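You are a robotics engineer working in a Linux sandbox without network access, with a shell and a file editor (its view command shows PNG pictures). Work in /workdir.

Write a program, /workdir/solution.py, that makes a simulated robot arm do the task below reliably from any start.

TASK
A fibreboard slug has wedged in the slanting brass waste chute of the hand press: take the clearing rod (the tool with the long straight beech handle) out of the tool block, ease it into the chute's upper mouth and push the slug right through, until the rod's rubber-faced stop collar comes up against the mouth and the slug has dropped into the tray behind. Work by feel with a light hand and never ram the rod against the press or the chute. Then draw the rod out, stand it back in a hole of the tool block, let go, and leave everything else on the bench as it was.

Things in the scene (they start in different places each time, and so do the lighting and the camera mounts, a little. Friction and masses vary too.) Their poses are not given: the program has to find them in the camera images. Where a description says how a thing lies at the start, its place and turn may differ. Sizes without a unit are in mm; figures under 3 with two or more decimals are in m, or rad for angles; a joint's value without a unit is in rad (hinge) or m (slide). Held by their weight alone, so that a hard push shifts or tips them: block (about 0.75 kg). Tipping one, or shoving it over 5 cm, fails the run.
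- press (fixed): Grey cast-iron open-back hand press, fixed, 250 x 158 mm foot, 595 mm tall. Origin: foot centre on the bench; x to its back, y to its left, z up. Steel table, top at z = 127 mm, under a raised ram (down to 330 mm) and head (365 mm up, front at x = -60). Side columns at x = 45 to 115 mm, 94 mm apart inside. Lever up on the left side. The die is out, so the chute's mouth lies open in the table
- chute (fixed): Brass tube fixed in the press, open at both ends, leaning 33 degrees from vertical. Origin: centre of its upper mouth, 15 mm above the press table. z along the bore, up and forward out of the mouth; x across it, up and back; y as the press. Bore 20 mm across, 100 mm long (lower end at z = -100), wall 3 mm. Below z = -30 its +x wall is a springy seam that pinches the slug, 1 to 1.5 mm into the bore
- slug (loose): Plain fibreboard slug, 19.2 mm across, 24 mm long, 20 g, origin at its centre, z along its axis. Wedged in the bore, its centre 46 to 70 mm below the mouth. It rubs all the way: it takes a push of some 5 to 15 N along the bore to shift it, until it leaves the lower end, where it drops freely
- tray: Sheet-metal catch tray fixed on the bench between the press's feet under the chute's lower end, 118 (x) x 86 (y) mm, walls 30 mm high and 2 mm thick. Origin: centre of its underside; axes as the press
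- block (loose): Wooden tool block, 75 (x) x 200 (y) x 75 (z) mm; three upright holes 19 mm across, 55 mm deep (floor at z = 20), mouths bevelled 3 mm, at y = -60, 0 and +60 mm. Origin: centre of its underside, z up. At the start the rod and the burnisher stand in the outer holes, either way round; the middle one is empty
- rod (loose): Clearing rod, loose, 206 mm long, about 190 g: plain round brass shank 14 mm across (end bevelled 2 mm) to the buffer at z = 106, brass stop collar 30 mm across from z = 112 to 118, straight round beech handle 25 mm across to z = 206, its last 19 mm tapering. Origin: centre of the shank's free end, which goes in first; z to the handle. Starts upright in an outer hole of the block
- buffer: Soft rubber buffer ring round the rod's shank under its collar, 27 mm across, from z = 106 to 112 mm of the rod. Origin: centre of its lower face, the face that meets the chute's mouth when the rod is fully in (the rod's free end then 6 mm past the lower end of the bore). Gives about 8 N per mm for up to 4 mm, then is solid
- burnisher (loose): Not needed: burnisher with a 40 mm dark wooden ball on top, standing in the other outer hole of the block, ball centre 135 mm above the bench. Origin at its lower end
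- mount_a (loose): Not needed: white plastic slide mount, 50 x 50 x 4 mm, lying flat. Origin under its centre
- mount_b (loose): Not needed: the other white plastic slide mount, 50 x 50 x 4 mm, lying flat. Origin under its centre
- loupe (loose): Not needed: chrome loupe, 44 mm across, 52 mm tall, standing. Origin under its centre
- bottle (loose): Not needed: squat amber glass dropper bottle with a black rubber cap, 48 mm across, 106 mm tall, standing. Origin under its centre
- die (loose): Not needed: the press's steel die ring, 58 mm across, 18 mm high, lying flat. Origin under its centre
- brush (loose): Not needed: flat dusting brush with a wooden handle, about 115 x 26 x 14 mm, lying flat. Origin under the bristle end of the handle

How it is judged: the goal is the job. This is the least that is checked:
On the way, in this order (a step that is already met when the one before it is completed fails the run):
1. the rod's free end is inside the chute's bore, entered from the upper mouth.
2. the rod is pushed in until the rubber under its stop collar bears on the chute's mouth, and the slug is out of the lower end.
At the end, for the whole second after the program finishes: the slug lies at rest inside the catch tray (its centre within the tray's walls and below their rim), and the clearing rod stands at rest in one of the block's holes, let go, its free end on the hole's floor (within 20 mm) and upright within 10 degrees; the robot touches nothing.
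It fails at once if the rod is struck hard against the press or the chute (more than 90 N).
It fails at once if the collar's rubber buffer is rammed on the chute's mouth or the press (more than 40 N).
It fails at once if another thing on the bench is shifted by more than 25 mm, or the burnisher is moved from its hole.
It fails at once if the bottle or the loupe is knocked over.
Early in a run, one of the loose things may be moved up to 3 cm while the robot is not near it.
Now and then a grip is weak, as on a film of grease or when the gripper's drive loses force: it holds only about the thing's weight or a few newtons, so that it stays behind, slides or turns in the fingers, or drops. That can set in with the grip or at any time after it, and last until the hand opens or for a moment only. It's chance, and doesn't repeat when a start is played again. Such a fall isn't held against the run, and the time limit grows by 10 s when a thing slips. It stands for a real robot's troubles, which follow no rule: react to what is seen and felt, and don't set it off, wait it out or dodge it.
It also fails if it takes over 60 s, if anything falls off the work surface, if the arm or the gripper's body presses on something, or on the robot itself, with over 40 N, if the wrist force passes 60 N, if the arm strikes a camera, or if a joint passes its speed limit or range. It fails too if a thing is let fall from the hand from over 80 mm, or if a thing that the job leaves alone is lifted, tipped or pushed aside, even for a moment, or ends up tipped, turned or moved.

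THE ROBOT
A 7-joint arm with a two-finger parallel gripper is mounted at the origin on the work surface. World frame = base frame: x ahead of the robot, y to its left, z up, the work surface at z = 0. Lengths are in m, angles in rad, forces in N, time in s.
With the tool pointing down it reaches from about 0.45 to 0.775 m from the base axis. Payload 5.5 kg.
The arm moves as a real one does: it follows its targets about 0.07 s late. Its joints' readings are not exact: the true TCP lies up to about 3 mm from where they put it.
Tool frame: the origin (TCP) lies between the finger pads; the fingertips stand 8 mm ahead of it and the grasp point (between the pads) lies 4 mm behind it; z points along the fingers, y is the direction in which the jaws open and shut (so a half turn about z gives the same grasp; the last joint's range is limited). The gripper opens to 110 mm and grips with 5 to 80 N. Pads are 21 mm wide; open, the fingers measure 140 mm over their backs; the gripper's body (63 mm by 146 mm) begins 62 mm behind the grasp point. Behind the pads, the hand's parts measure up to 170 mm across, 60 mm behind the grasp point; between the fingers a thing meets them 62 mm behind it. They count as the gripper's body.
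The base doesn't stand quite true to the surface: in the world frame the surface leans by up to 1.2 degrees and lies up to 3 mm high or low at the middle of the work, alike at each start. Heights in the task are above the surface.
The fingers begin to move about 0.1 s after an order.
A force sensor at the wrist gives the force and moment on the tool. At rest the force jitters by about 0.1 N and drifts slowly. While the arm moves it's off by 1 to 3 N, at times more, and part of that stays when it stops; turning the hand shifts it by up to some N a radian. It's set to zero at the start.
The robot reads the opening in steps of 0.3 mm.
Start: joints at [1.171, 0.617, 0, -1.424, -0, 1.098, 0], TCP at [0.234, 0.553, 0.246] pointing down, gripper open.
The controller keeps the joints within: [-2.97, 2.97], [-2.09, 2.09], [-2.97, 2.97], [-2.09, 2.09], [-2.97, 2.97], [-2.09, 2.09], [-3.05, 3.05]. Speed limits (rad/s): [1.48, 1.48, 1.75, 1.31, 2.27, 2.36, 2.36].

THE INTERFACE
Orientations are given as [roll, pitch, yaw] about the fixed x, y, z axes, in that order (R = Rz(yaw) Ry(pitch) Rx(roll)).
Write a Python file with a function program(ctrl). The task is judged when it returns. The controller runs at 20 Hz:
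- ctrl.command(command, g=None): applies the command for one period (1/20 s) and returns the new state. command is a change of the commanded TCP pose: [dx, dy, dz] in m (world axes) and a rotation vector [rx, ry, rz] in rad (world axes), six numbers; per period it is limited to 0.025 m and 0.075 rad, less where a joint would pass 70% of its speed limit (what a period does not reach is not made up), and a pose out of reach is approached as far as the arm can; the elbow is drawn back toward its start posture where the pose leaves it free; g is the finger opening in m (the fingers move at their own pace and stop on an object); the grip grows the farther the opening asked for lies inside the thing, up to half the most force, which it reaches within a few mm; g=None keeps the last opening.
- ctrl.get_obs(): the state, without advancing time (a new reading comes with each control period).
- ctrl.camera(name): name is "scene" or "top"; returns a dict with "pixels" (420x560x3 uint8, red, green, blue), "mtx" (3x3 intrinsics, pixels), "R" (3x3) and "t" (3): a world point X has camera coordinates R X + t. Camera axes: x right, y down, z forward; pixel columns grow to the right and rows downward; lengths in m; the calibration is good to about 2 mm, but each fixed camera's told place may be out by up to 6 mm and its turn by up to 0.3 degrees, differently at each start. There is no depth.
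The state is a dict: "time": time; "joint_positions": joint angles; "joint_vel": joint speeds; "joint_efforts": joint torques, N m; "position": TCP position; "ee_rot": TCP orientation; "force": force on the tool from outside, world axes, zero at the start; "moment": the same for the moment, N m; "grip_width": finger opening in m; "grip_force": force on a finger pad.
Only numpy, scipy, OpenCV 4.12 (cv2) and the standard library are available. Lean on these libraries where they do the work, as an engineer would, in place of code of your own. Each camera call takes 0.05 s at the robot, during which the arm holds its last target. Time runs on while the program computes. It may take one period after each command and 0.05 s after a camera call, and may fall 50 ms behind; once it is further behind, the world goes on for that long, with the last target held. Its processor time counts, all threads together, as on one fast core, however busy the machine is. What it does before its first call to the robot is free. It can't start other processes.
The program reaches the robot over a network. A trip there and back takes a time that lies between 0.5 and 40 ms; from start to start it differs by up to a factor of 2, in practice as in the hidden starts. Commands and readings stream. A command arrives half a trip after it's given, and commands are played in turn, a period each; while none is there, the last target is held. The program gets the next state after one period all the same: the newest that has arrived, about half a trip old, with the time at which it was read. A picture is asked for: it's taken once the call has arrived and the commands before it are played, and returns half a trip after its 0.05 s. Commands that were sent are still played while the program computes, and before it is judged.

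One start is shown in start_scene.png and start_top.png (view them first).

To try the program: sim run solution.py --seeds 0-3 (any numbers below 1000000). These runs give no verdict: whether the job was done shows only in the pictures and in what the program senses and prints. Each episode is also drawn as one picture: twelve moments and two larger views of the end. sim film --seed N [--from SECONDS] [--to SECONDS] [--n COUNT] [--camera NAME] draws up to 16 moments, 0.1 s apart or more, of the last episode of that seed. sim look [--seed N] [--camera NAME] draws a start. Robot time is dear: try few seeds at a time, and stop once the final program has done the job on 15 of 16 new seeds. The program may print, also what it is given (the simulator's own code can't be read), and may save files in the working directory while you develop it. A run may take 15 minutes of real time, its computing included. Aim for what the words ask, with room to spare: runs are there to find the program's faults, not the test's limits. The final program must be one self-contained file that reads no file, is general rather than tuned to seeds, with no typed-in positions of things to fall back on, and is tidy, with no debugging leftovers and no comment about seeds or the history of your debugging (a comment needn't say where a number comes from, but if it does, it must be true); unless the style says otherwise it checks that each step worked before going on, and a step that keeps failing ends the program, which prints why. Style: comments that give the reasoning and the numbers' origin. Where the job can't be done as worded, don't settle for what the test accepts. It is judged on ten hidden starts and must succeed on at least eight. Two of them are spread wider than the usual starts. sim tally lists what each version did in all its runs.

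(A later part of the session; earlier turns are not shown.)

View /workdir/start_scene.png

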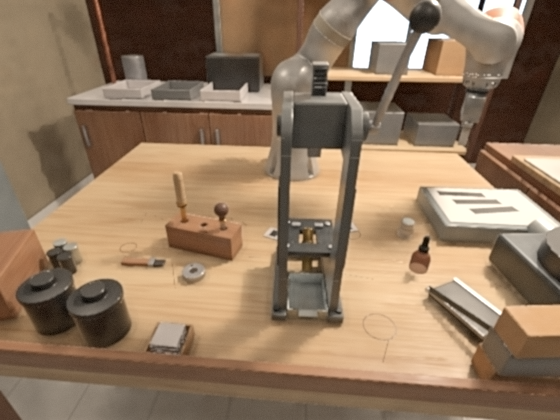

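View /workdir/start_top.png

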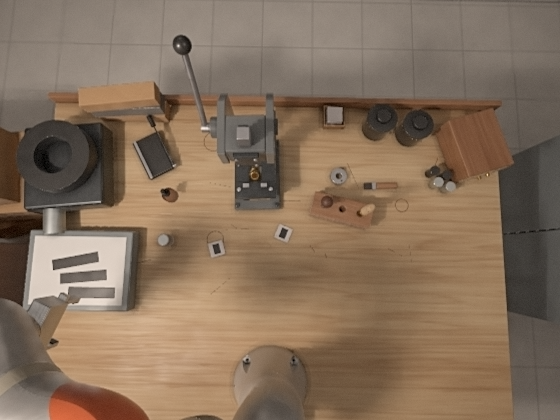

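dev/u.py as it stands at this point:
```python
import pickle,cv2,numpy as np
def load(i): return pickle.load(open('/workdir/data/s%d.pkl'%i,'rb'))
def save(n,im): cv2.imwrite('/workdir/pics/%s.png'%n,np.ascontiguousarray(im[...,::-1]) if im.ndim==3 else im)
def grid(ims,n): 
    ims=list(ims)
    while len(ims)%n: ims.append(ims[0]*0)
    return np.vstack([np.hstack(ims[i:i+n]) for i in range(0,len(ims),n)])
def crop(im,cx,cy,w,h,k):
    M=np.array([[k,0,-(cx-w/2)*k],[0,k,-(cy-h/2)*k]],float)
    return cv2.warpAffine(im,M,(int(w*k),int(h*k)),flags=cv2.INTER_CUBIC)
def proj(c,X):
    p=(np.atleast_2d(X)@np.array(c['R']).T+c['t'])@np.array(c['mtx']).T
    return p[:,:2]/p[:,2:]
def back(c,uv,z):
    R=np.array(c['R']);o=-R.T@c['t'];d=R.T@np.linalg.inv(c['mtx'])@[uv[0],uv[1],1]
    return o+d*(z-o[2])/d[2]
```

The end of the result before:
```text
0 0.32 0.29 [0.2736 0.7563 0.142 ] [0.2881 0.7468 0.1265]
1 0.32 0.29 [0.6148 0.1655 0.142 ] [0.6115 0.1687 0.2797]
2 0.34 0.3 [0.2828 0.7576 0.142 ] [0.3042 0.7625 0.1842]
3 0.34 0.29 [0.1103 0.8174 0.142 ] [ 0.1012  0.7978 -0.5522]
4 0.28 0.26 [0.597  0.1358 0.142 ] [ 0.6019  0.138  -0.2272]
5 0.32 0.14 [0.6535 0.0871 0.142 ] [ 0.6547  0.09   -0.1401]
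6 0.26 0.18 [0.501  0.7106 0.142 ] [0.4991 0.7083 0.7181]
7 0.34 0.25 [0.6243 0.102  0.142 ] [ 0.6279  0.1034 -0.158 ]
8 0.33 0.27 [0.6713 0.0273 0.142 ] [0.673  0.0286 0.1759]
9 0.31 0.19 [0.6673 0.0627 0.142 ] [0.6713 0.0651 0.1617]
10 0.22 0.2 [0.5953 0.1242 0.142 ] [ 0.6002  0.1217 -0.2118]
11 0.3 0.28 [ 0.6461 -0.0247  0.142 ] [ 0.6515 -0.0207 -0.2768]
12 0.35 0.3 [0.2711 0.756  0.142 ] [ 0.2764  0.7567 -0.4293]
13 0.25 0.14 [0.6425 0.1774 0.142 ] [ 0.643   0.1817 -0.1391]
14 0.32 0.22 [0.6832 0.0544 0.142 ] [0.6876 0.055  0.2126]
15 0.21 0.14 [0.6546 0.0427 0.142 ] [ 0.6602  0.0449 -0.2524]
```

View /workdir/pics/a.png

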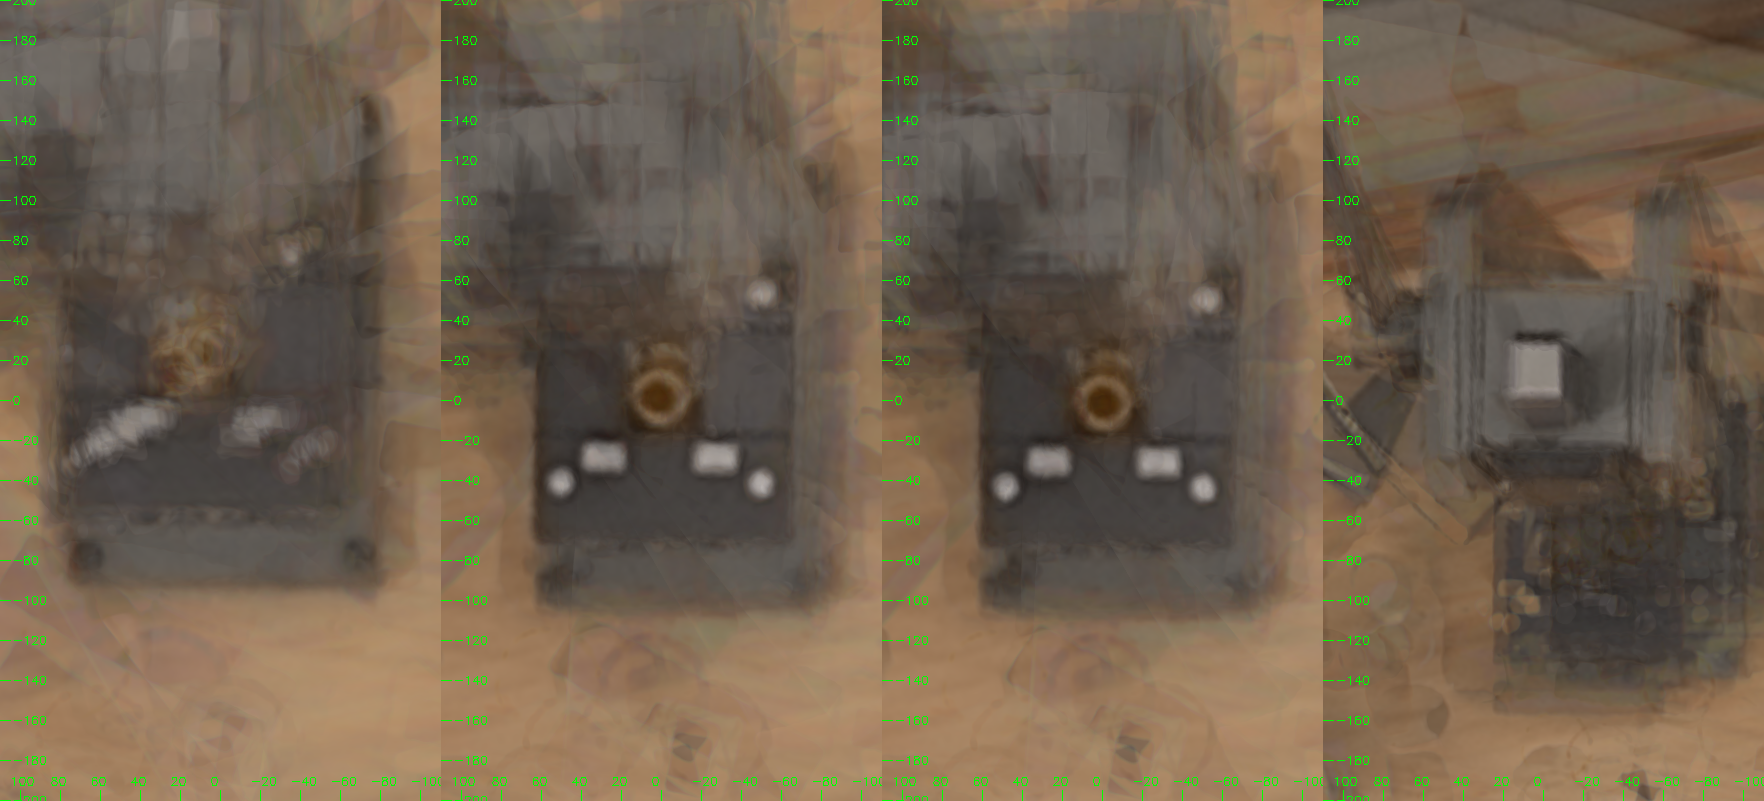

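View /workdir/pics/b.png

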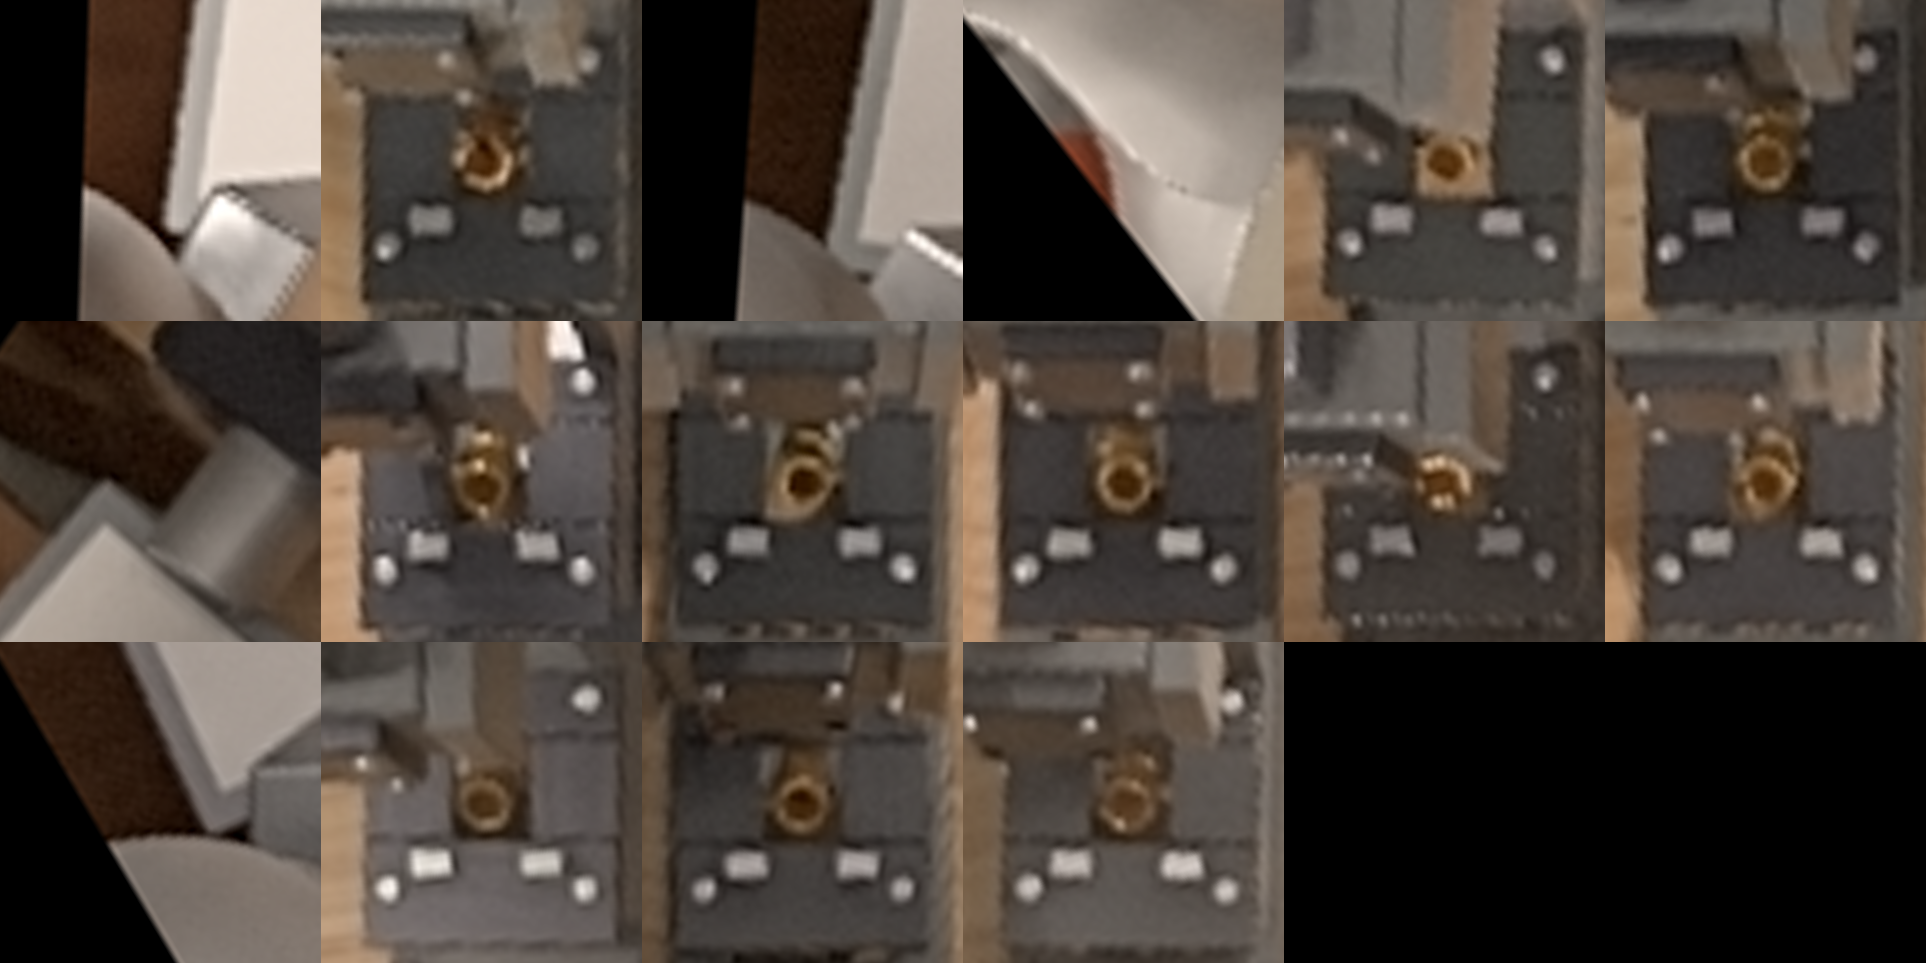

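```bash
cd /workdir/dev; cat > vis.py <<'E'
import cv2
import numpy as np
from scipy import ndimage, optimize
from scipy.spatial.transform import Rotation

UP = np.array([0.0, 0.0, 1.0])
MOUTH_Z=.142
TABLE_SPOTS = np.array([[-.030, .028, -.010], [-.030, -.028, -.010], [-.041, .050, -.012], [-.041, -.050, -.012]])
BLOCK_TOP=.075
def bench_z(x,y): return 0*x
def rot(axis, a): return Rotation.from_euler(axis, a).as_matrix()

class View:
    def __init__(self, *shots):
        s=shots[0]
        self.K, self.R, self.t = (np.array(s[k], float) for k in ("mtx", "R", "t"))
        self.eye = -self.R.T @ self.t
        self.rgb = np.mean([s["pixels"] for s in shots], axis=0, dtype=np.float32)
        self.log = np.log(self.rgb + 12)
    def project(self, pts):
        p = (pts @ self.R.T + self.t) @ self.K.T
        return p[..., :2] / p[..., 2:]
    def sample(self, image, pts):
        uv = self.project(pts)
        return ndimage.map_coordinates(image, [uv[..., 1], uv[..., 0]], order=1, mode="nearest")

def plan_grid(height, step):
    x, y = np.meshgrid(np.arange(.2, .9, step), np.arange(-.6, .6, step), indexing="ij")
    return np.stack([x, y, bench_z(x, y) + height], -1)

def polish(score, start, steps):
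    steps=np.array(steps)
    n=len(steps)
    r = optimize.minimize(lambda u: -score(start + u * steps), np.zeros(n), method="Nelder-Mead",
        options=dict(initial_simplex=np.vstack([np.zeros(n), np.eye(n)]), xatol=.03, fatol=np.inf, maxfev=300))
    return start + r.x * steps, -r.fun

def blur(im, s): return cv2.GaussianBlur(im, (0, 0), s)
def place(pose, height, pts):
    x, y, yaw = pose
    return pts @ rot("z", yaw).T + [x, y, bench_z(x, y) + height]

def find_press(v):
    blue = v.log[..., 2]
    spot = blur(blue, 1.3) - blur(blue, 3.0)
    warm = np.abs(blur(v.log[..., 0] - blue, 1.5))
    step=.003
    g = plan_grid(MOUTH_Z - .011, step)
    spots, warms = v.sample(spot, g), v.sample(warm, g)
    # candidates: peaks
    peak = (spots == ndimage.maximum_filter(spots, 3)) & (spots > .03) & (warms < .3)
    cand = g[peak]
    yaws = np.arange(-1.2, 1.2, .03)
    Rs = rot("z", yaws[:, None])
    bare = np.array([[x, y, -.015] for x, y in [(-.03,0),(-.045,0),(-.056,0),(-.052,.025),(-.052,-.025),(-.058,.045),(-.058,-.045),(-.012,.045),(-.012,-.045),(-.024,.052),(-.024,-.052)]])
    model = np.vstack([TABLE_SPOTS, bare, [0,0,0]]) - TABLE_SPOTS[0]
    pts = cand[:, None, None] + np.einsum("aij,nj->ani", Rs, model)
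    s = v.sample(spot, pts[:, :, :4]); w = v.sample(warm, pts[:, :, :-1]); b = v.sample(spot, pts[:, :, 4:-1])
    score = s.min(-1) + s.mean(-1) - b.max(-1) - np.maximum(w - .15, 0).mean(-1)*2
    i, j = np.unravel_index(score.argmax(), score.shape)
    start = np.r_[pts[i, j, -1, :2], yaws[j]]
    far=np.linalg.norm(pts[:,:,-1,:2]-start[:2],axis=-1)>.012
    pose, _ = polish(lambda p: v.sample(spot, place(p, MOUTH_Z, TABLE_SPOTS)).sum(), start, [.002, .002, .02])
    return pose, score.max(), score[far].max()

def find_block(v):
    red = v.log[..., 0] - 2 * v.log[..., 1] + v.log[..., 2] + .3*(v.log[...,0]-v.log[...,2])
    step=.005
    g = plan_grid(BLOCK_TOP, step)
    plan = v.sample(blur(red,1.), g)
    grey=v.log.mean(2)
    dark = blur(grey, 4.) - blur(grey, 1.7)
    ballmap = blur(v.log[...,0],8.)-blur(v.log[...,0],3.5)
    # outline
    sides=[]
    for s in (1,-1):
        sides.append(([[s*.0375,y,0] for y in np.linspace(-.09,.09,16)],[s,0,0]))
        sides.append(([[x,s*.1,0] for x in np.linspace(-.03,.03,16)],[0,s,0]))
    edge=np.array([s[0] for s in sides]);nrm=np.array([s[1] for s in sides],float)[:,None]
    gb=plan_grid(.135,.003)
    bm=v.sample(ballmap,gb)
    cand=gb[(bm==ndimage.maximum_filter(bm,7))&(bm>.05)]
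    yaws=np.arange(-np.pi,np.pi,.05);Rs=rot("z",yaws[:,None])
    ball=np.array([0,.06,.06])
    def at(m): return cand[:,None,None]+np.einsum("aij,nj->ani",Rs,m.reshape(-1,3)-ball)
    r1=blur(red,1.)
    e=edge[:,1::3]
    d=(v.sample(r1,at(e-.009*nrm))-v.sample(r1,at(e+.024*nrm))).reshape(len(cand),len(yaws),4,-1)
    d=np.clip(d,-.15,.15).mean(-1)
    score=d.mean(-1)+d.min(-1)+.5*np.minimum(v.sample(ballmap,cand),.3)[:,None]
    i,j=np.unravel_index(score.argmax(),score.shape)
    c=at(np.zeros(3))[:,:,0]
    start=np.r_[c[i,j,:2],yaws[j]]
    second=np.delete(score,i,0).max()
    # silhouette
    toward=((v.eye-place(start,BLOCK_TOP,edge))*(nrm@rot("z",start[2]).T)).sum(-1)>0
    sil=edge-toward[...,None]*UP*BLOCK_TOP
    r2=blur(red,.8)
    def f(p):
        d=v.sample(r2,place(p,BLOCK_TOP,sil-.004*nrm))-v.sample(r2,place(p,BLOCK_TOP,sil+.004*nrm))
        return np.tanh(d/.25).mean()
    p1,s1=polish(f,start,[.004,.004,.04])
    p2,s2=polish(lambda p:f(p)+v.sample(dark,place(p,BLOCK_TOP,np.zeros((1,3))))[0],p1,[.002,.002,.02])
    return p2,p1,score.max(),second,s1,s2
E
cat > t1.py <<'E'
from u import *
from vis import *
import time
A=[];B=[]
for i in range(16):
    d=load(i);v=View(d['top'],d['top2']);s=View(d['scene'],d['scene2'])
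    t=time.process_time();p=find_press(v);t1=time.process_time();b=find_block(v);t2=time.process_time()
    print(i,p[0].round(4),np.round(p[1:],2),b[0].round(4),((b[1]-b[0])*1000).round(1),np.round(b[2:],2),round(t1-t,2),round(t2-t1,2))
    for w,L in((v,A),(s,B)):
        c=w.project(place(b[0],.11,np.zeros(3)));k=4.5
        im=crop(w.rgb.astype('u1'),*c,100,90,k)
        def P(x): return tuple(((w.project(place(b[0],0,np.array(x,float)))-c+[50,45])*k).round().astype(int).tolist())
        q=[[.0375,.1,.075],[-.0375,.1,.075],[-.0375,-.1,.075],[.0375,-.1,.075]]
        for j in range(4): cv2.line(im,P(q[j]),P(q[j-1]),(0,255,0))
        cv2.line(im,P([0,-.06,.075]),P([0,-.06,.226]),(0,255,255));cv2.circle(im,P([0,0,.075]),2,(0,255,0));cv2.circle(im,P([0,.06,.135]),2,(0,255,0))
        L.append(im)
save('a',grid(A,4));save('b',grid(B,4))
E
python3 t1.py
```

View /workdir/pics/a.png

View /workdir/pics/b.png

```text
0 [ 0.625   0.1415 -0.2767] [0.55 0.12] [ 0.5075 -0.4058 -0.2459] [  1.   -2.1 -13.7] [0.24 0.18 0.15 0.63] 0.18 0.24
1 [0.6114 0.1686 0.2778] [0.37 0.08] [ 0.4223 -0.3582 -3.183 ] [ 1.3 -3.6  5.7] [0.37 0.21 0.28 0.78] 0.19 0.26
2 [ 0.5864 -0.0793 -0.2582] [0.66 0.11] [ 0.4193 -0.3406 -3.0453] [-2.7 -2.1 23.3] [0.23 0.2  0.2  0.87] 0.17 0.26
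3 [0.5804 0.0193 0.0603] [0.69 0.13] [ 0.4554 -0.2085  0.3525] [-1.2 -4.2 24.1] [0.25 0.2  0.15 0.8 ] 0.11 0.19
4 [ 0.6022  0.1376 -0.2457] [0.5  0.09] [ 0.4676 -0.25    3.0506] [  4.6  -0.5 -20.3] [0.29 0.2  0.18 0.84] 0.13 0.25
5 [ 0.6547  0.09   -0.1402] [0.63 0.09] [ 0.4237 -0.1968  0.2706] [-0.4 -4.8  3.4] [0.25 0.21 0.15 0.87] 0.17 0.25
6 [ 0.6108  0.0549 -0.0611] [0.53 0.08] [ 0.4601 -0.1449  0.2325] [  3.9  -1.2 -16.6] [0.19 0.18 0.1  0.65] 0.14 0.2
7 [ 0.6272  0.1028 -0.1801] [0.6  0.13] [ 0.5176 -0.3746  0.0286] [-2.5 -2.2 23.4] [0.29 0.25 0.18 0.74] 0.17 0.26
8 [0.673  0.0287 0.1765] [0.76 0.06] [ 0.3618 -0.3516 -3.1905] [  2.9  -1.2 -18.8] [0.28 0.2  0.18 0.97] 0.16 0.25
9 [0.6713 0.0651 0.1622] [0.69 0.07] [ 0.5239 -0.2343 -2.903 ] [ 0.3  3.9 -6. ] [0.22 0.18 0.13 0.73] 0.12 0.19
10 [ 0.6003  0.1227 -0.213 ] [0.42 0.07] [ 0.5214 -0.2453  0.3481] [0.4 1.4 4.4] [0.25 0.18 0.17 0.56] 0.12 0.17
11 [ 0.6516 -0.0205 -0.2765] [0.63 0.05] [ 0.4267 -0.4248  0.2345] [ 2.  -2.7  5.7] [0.24 0.21 0.16 0.96] 0.13 0.21
12 [ 0.6567  0.0898 -0.1855] [0.75 0.12] [ 0.448  -0.2632 -0.0343] [-0.9  0.8 -0.7] [0.25 0.22 0.18 0.98] 0.21 0.25
13 [ 0.643   0.1817 -0.1392] [0.51 0.08] [ 0.4088 -0.2097  3.0599] [ 0.5 -2.2  8.1] [0.21 0.18 0.16 0.57] 0.16 0.19
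14 [0.6876 0.055  0.2128] [0.58 0.09] [ 0.4669 -0.2625  3.1475] [-4.6  1.2 16.6] [0.32 0.23 0.18 0.99] 0.17 0.24
15 [ 0.6605  0.0443 -0.2656] [0.56 0.07] [ 0.4053 -0.3203  0.2864] [-4.4 -1.8 41.6] [0.23 0.21 0.14 0.56] 0.15 0.23
```

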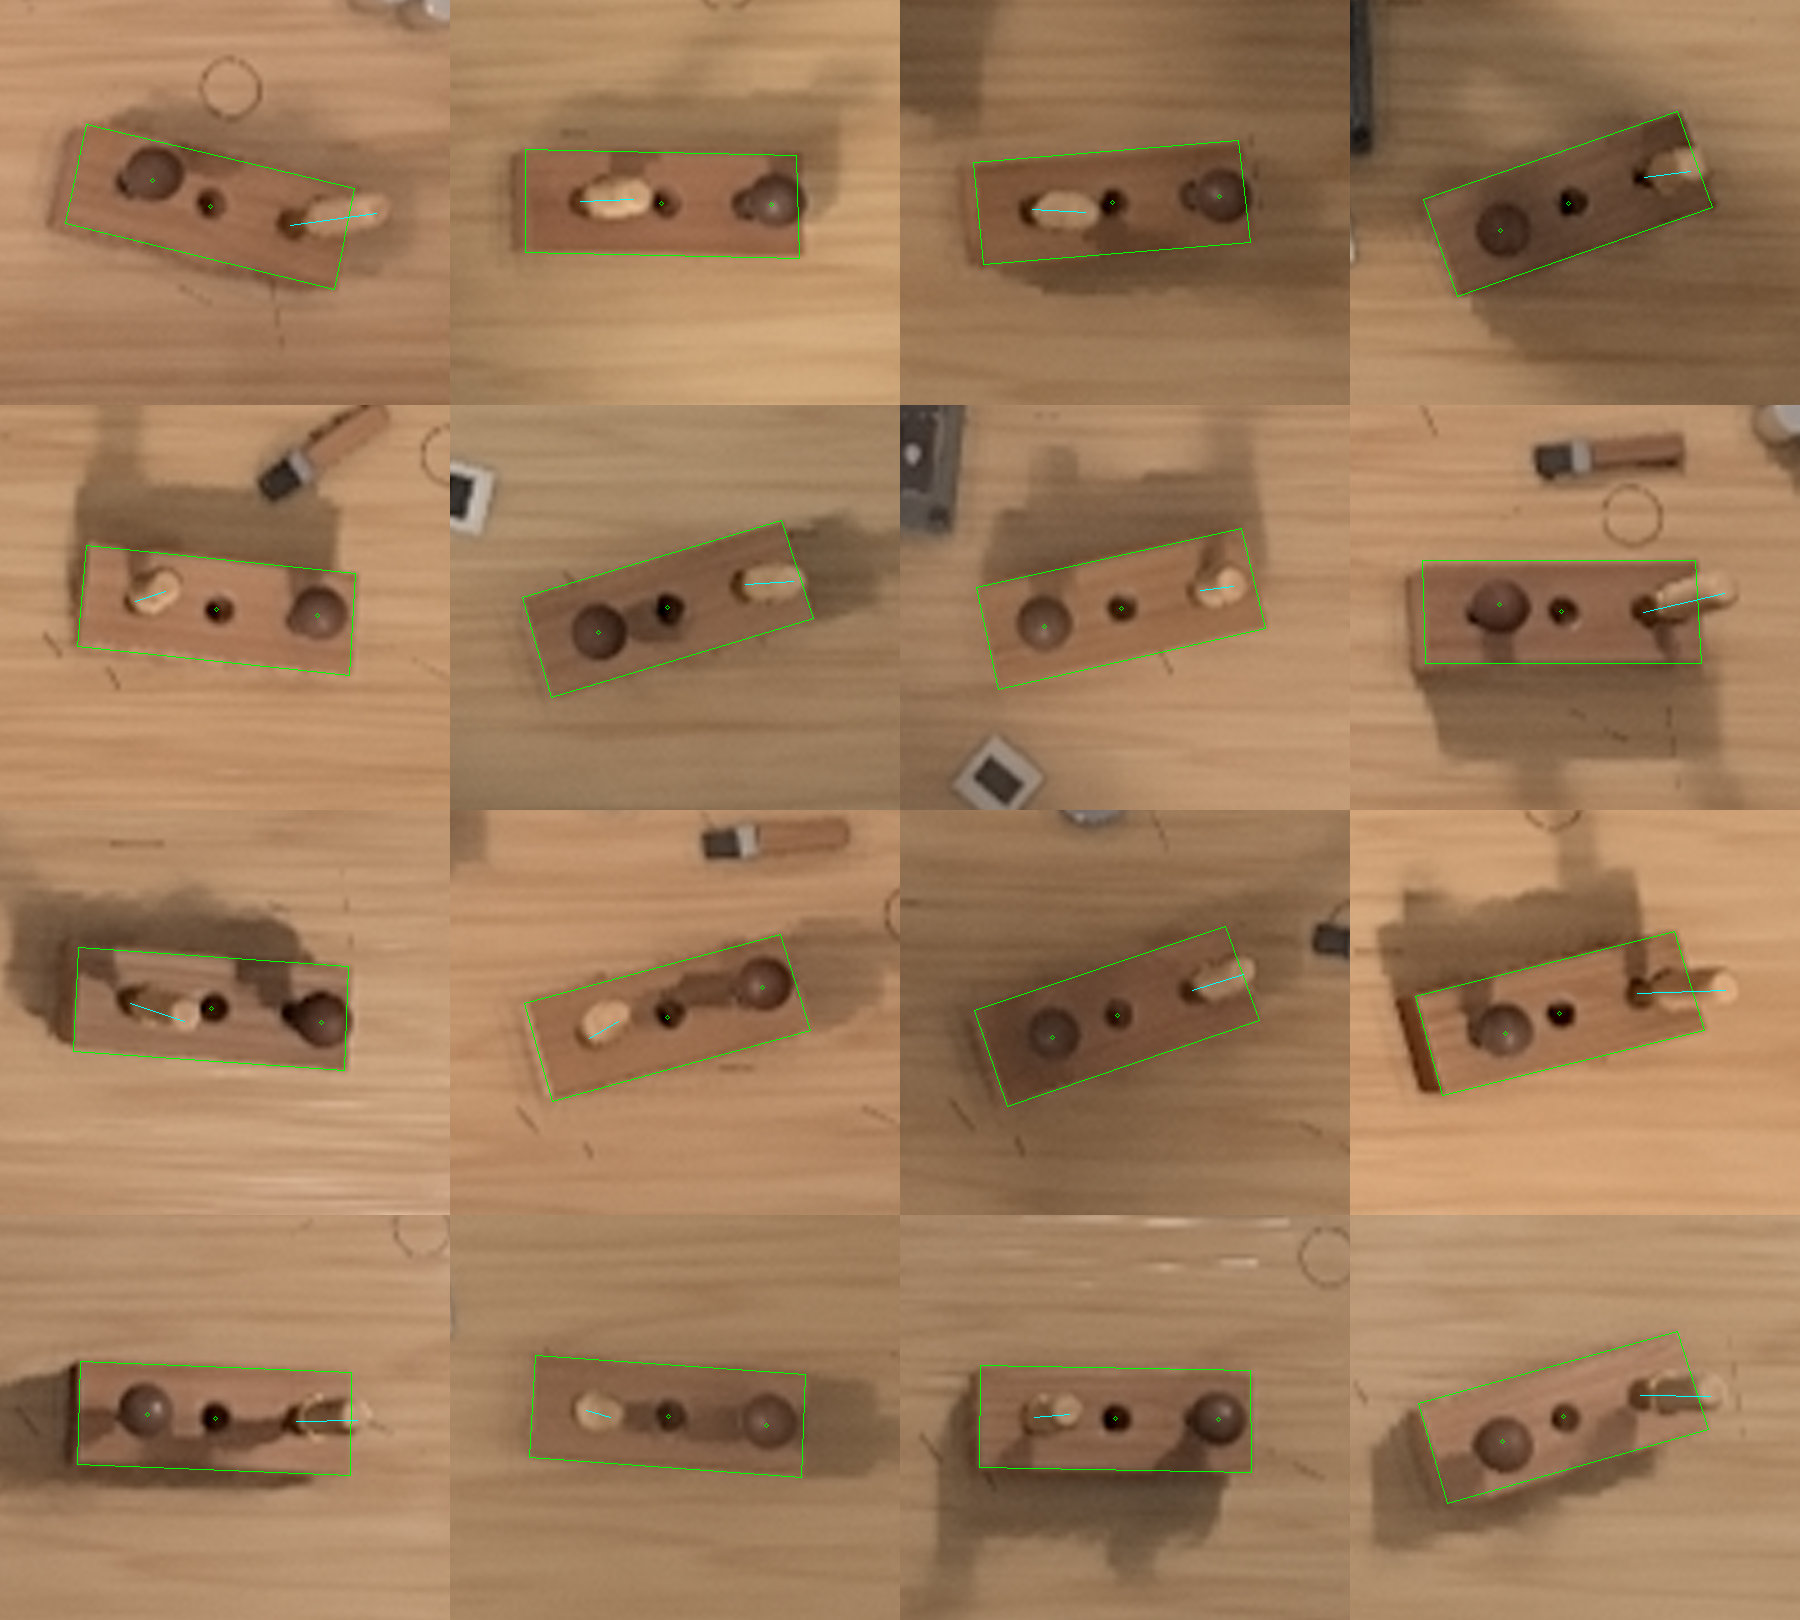

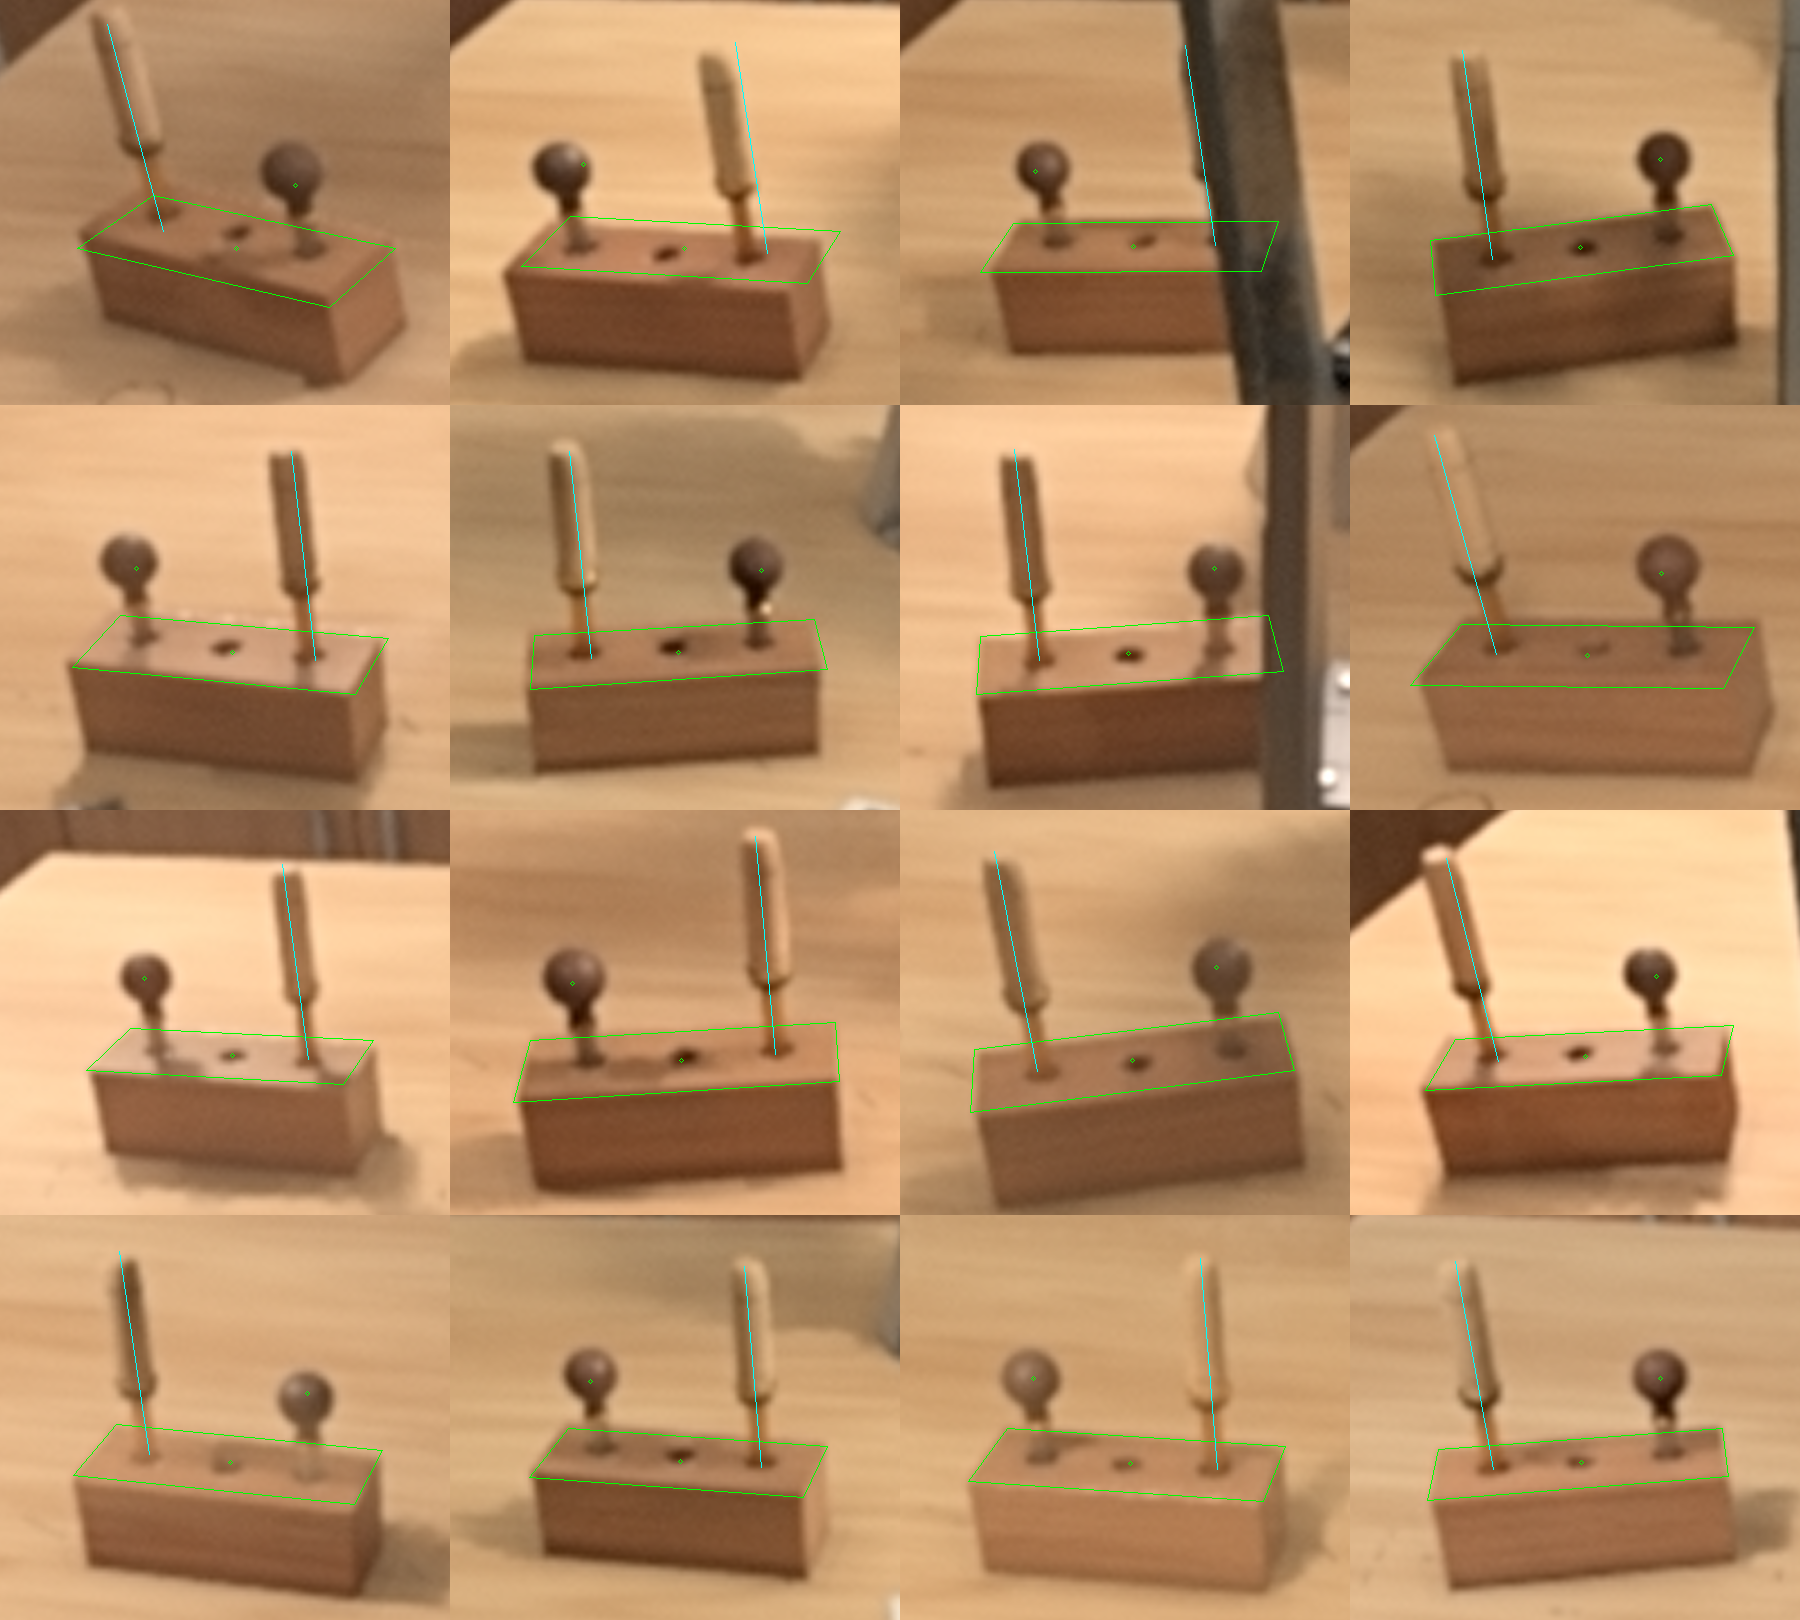

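```bash
cd /workdir/dev; cat > arm0.py <<'E'
import pickle,time
DT=.05
def down(yaw): return rot("z",yaw)@np.diag([-1.,1,-1])
class Arm:
    def __init__(s,ctrl):
        s.c=ctrl;s.o=ctrl.get_obs();s.sync();s.log=[];s.tag='';s.pics=[]
    def sync(s): s.p=np.array(s.o['position']);s.R=rot('xyz',s.o['ee_rot'])
    def step(s,p=None,R=None,g=None):
        p=s.p if p is None else p;R=s.R if R is None else R
        s.o=s.c.command(np.r_[p-s.p,Rotation.from_matrix(R@s.R.T).as_rotvec()],g);s.p,s.R=p,R
        s.log.append(dict(s.o,cp=p,cR=R,tag=s.tag))
    def wait(s,t,g=None):
        for _ in range(round(t/DT)): s.step(g=g)
    def move(s,p,R=None,T=1,polar=False):
        R=s.R if R is None else R;p0,R0=s.p,s.R;p=np.array(p,float);w=Rotation.from_matrix(R@R0.T).as_rotvec();n=int(T/DT)
        for i in range(1,n+1):
            u=.5-.5*np.cos(np.pi*i/n);q=p0+u*(p-p0)
            if polar:
                r=(1-u)*np.hypot(*p0[:2])+u*np.hypot(*p[:2]);a=(1-u)*np.arctan2(p0[1],p0[0])+u*np.arctan2(p[1],p[0]);q[:2]=r*np.cos(a),r*np.sin(a)
            s.step(q,Rotation.from_rotvec(u*w).as_matrix()@R0)
    def pic(s): s.pics.append(dict(top=s.c.camera('top'),scene=s.c.camera('scene'),o=s.o,tag=s.tag))
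    def dump(s,n): pickle.dump((s.log,s.pics),open('/workdir/data/%s.pkl'%n,'wb'))
E
cat vis.py arm0.py - > e1.py <<'E'
def program(ctrl):
    a=Arm(ctrl);v=View(ctrl.camera('top'));P=find_press(v)[0];a.pic()
    a.tag='swing';a.move([.3,.3,.34],down(.78),1.5);a.move([.33,-.28,.34],down(-.7),2.6,True)
    B=find_block(v)[0];h=place(B,.02,np.array([0,-.06,0]));print(P,B)
    a.move(h+.26*UP,down(0),1.3);a.tag='hover';a.wait(.6,.06);a.pic()
    a.tag='down';a.move(h+.155*UP,None,1);a.wait(.5);a.pic()
    a.tag='close';a.wait(1.2,.015);a.pic()
    a.tag='up5';a.move(a.p+.006*UP,None,.4);a.wait(.4);c=a.p
    for ax in(0,1):
        a.tag='probe%d'%ax
        for d,n in((1,15),(-1,30),(1,15)):
            for _ in range(n): a.step(a.p+d*.0004*np.eye(3)[ax])
    a.tag='lift';a.move(a.p+.16*UP,None,1.3);a.wait(.5);a.pic()
    R=rot('z',P[2])@rot('y',-np.radians(33))@down(0);m=place(P,.142,np.zeros(3))
    a.tag='carry';a.move(m-.19*R[:,2]+[-.08,0,.04],down(P[2]),2,True);a.wait(.5);a.pic()
    a.tag='tilt';a.move(m-.18*R[:,2],R,2);a.wait(.6);a.pic()
    a.tag='in';f0=a.o['force']
    for _ in range(170):
        a.step(a.p+.0008*R[:,2])
        if np.linalg.norm(a.o['force']-f0)>20: break
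    a.wait(.5);a.pic();a.tag='out';a.move(m-.19*R[:,2],R,2);a.wait(.5);a.pic()
    a.dump('e1')
E
cat vis.py arm0.py - > e2.py <<'E'
def program(ctrl):
    a=Arm(ctrl);a.wait(.1,0.)
    for x,y in[(.25,.45),(.35,.35),(.2,-.5),(.4,-.5),(.55,-.45),(.56,-.15)]:
        a.tag='mv';r=np.hypot(*a.p[:2]);a.move([*a.p[:2],.3],None,1.8);a.move([*a.p[:2]*.45/r,.3],None,.8)
        an=np.arctan2(y,x);d=abs(an-np.arctan2(a.p[1],a.p[0]))
        a.move([x,y,.3],down(an),1+1.7*d,True);a.move([x,y,.025],None,1.8);a.wait(.4);a.sync();f0=a.o['force'];a.tag='touch'
        for _ in range(200):
            a.step(a.p-.0005*UP)
            if a.o['force'][2]-f0[2]>4:break
        print(a.o['time'],a.o['position']-.008*UP,a.o['force']-f0)
        a.step(a.p+.002*UP)
    a.dump('e2')
E
cd ..; sim run dev/e1.py --seeds 5; sim run dev/e2.py --seeds 5; python3 -c "import matplotlib"
```

```text
seed 5: ran (36.95 s)
  peaks (forces smoothed over 0.04 s; joint_speed as a share of its limit): {'wrist_N': 4.99, 'joint_speed': 0.44}
  printed:
    [ 0.65467515  0.08998109 -0.13982904] [ 0.42364698 -0.19789785  0.26999772]
seed 5 drawn, picture: /workdir/pics/film_19_5.png
1 run
seed 5: ran (51.23 s)
  peaks (forces smoothed over 0.04 s; joint_speed as a share of its limit): {'wrist_N': 57.23, 'joint_speed': 0.7}
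  printed:
    7.8833 [ 2.50094132e-01  4.50153230e-01 -4.17437679e-04] [-2.36897129 -4.91537005 27.37991495]
    16.1333 [ 0.35000735  0.3500223  -0.00130446] [-5.32789739 -5.49182118 38.4644249 ]
    26.1333 [ 0.20001176 -0.50000134  0.01014495] [-2.41647913  6.92657778 29.5748551 ]
    33.6333 [ 0.40000184 -0.50002044  0.00674667] [-4.40346541  6.12943966 24.05958038]
    41.2833 [ 0.54295586 -0.46284271  0.00400561] [-1.59563563  1.94542366 10.9969402 ]
    49.8333 [ 6.44596920e-01 -2.22110865e-01 -4.20901493e-04] [-4.03790304  1.24642511 14.18687616]
seed 5 drawn, picture: /workdir/pics/film_20_5.png
1 run
Traceback (most recent call last):
  File "<string>", line 1, in <module>
    import matplotlib
ModuleNotFoundError: No module named 'matplotlib'
```

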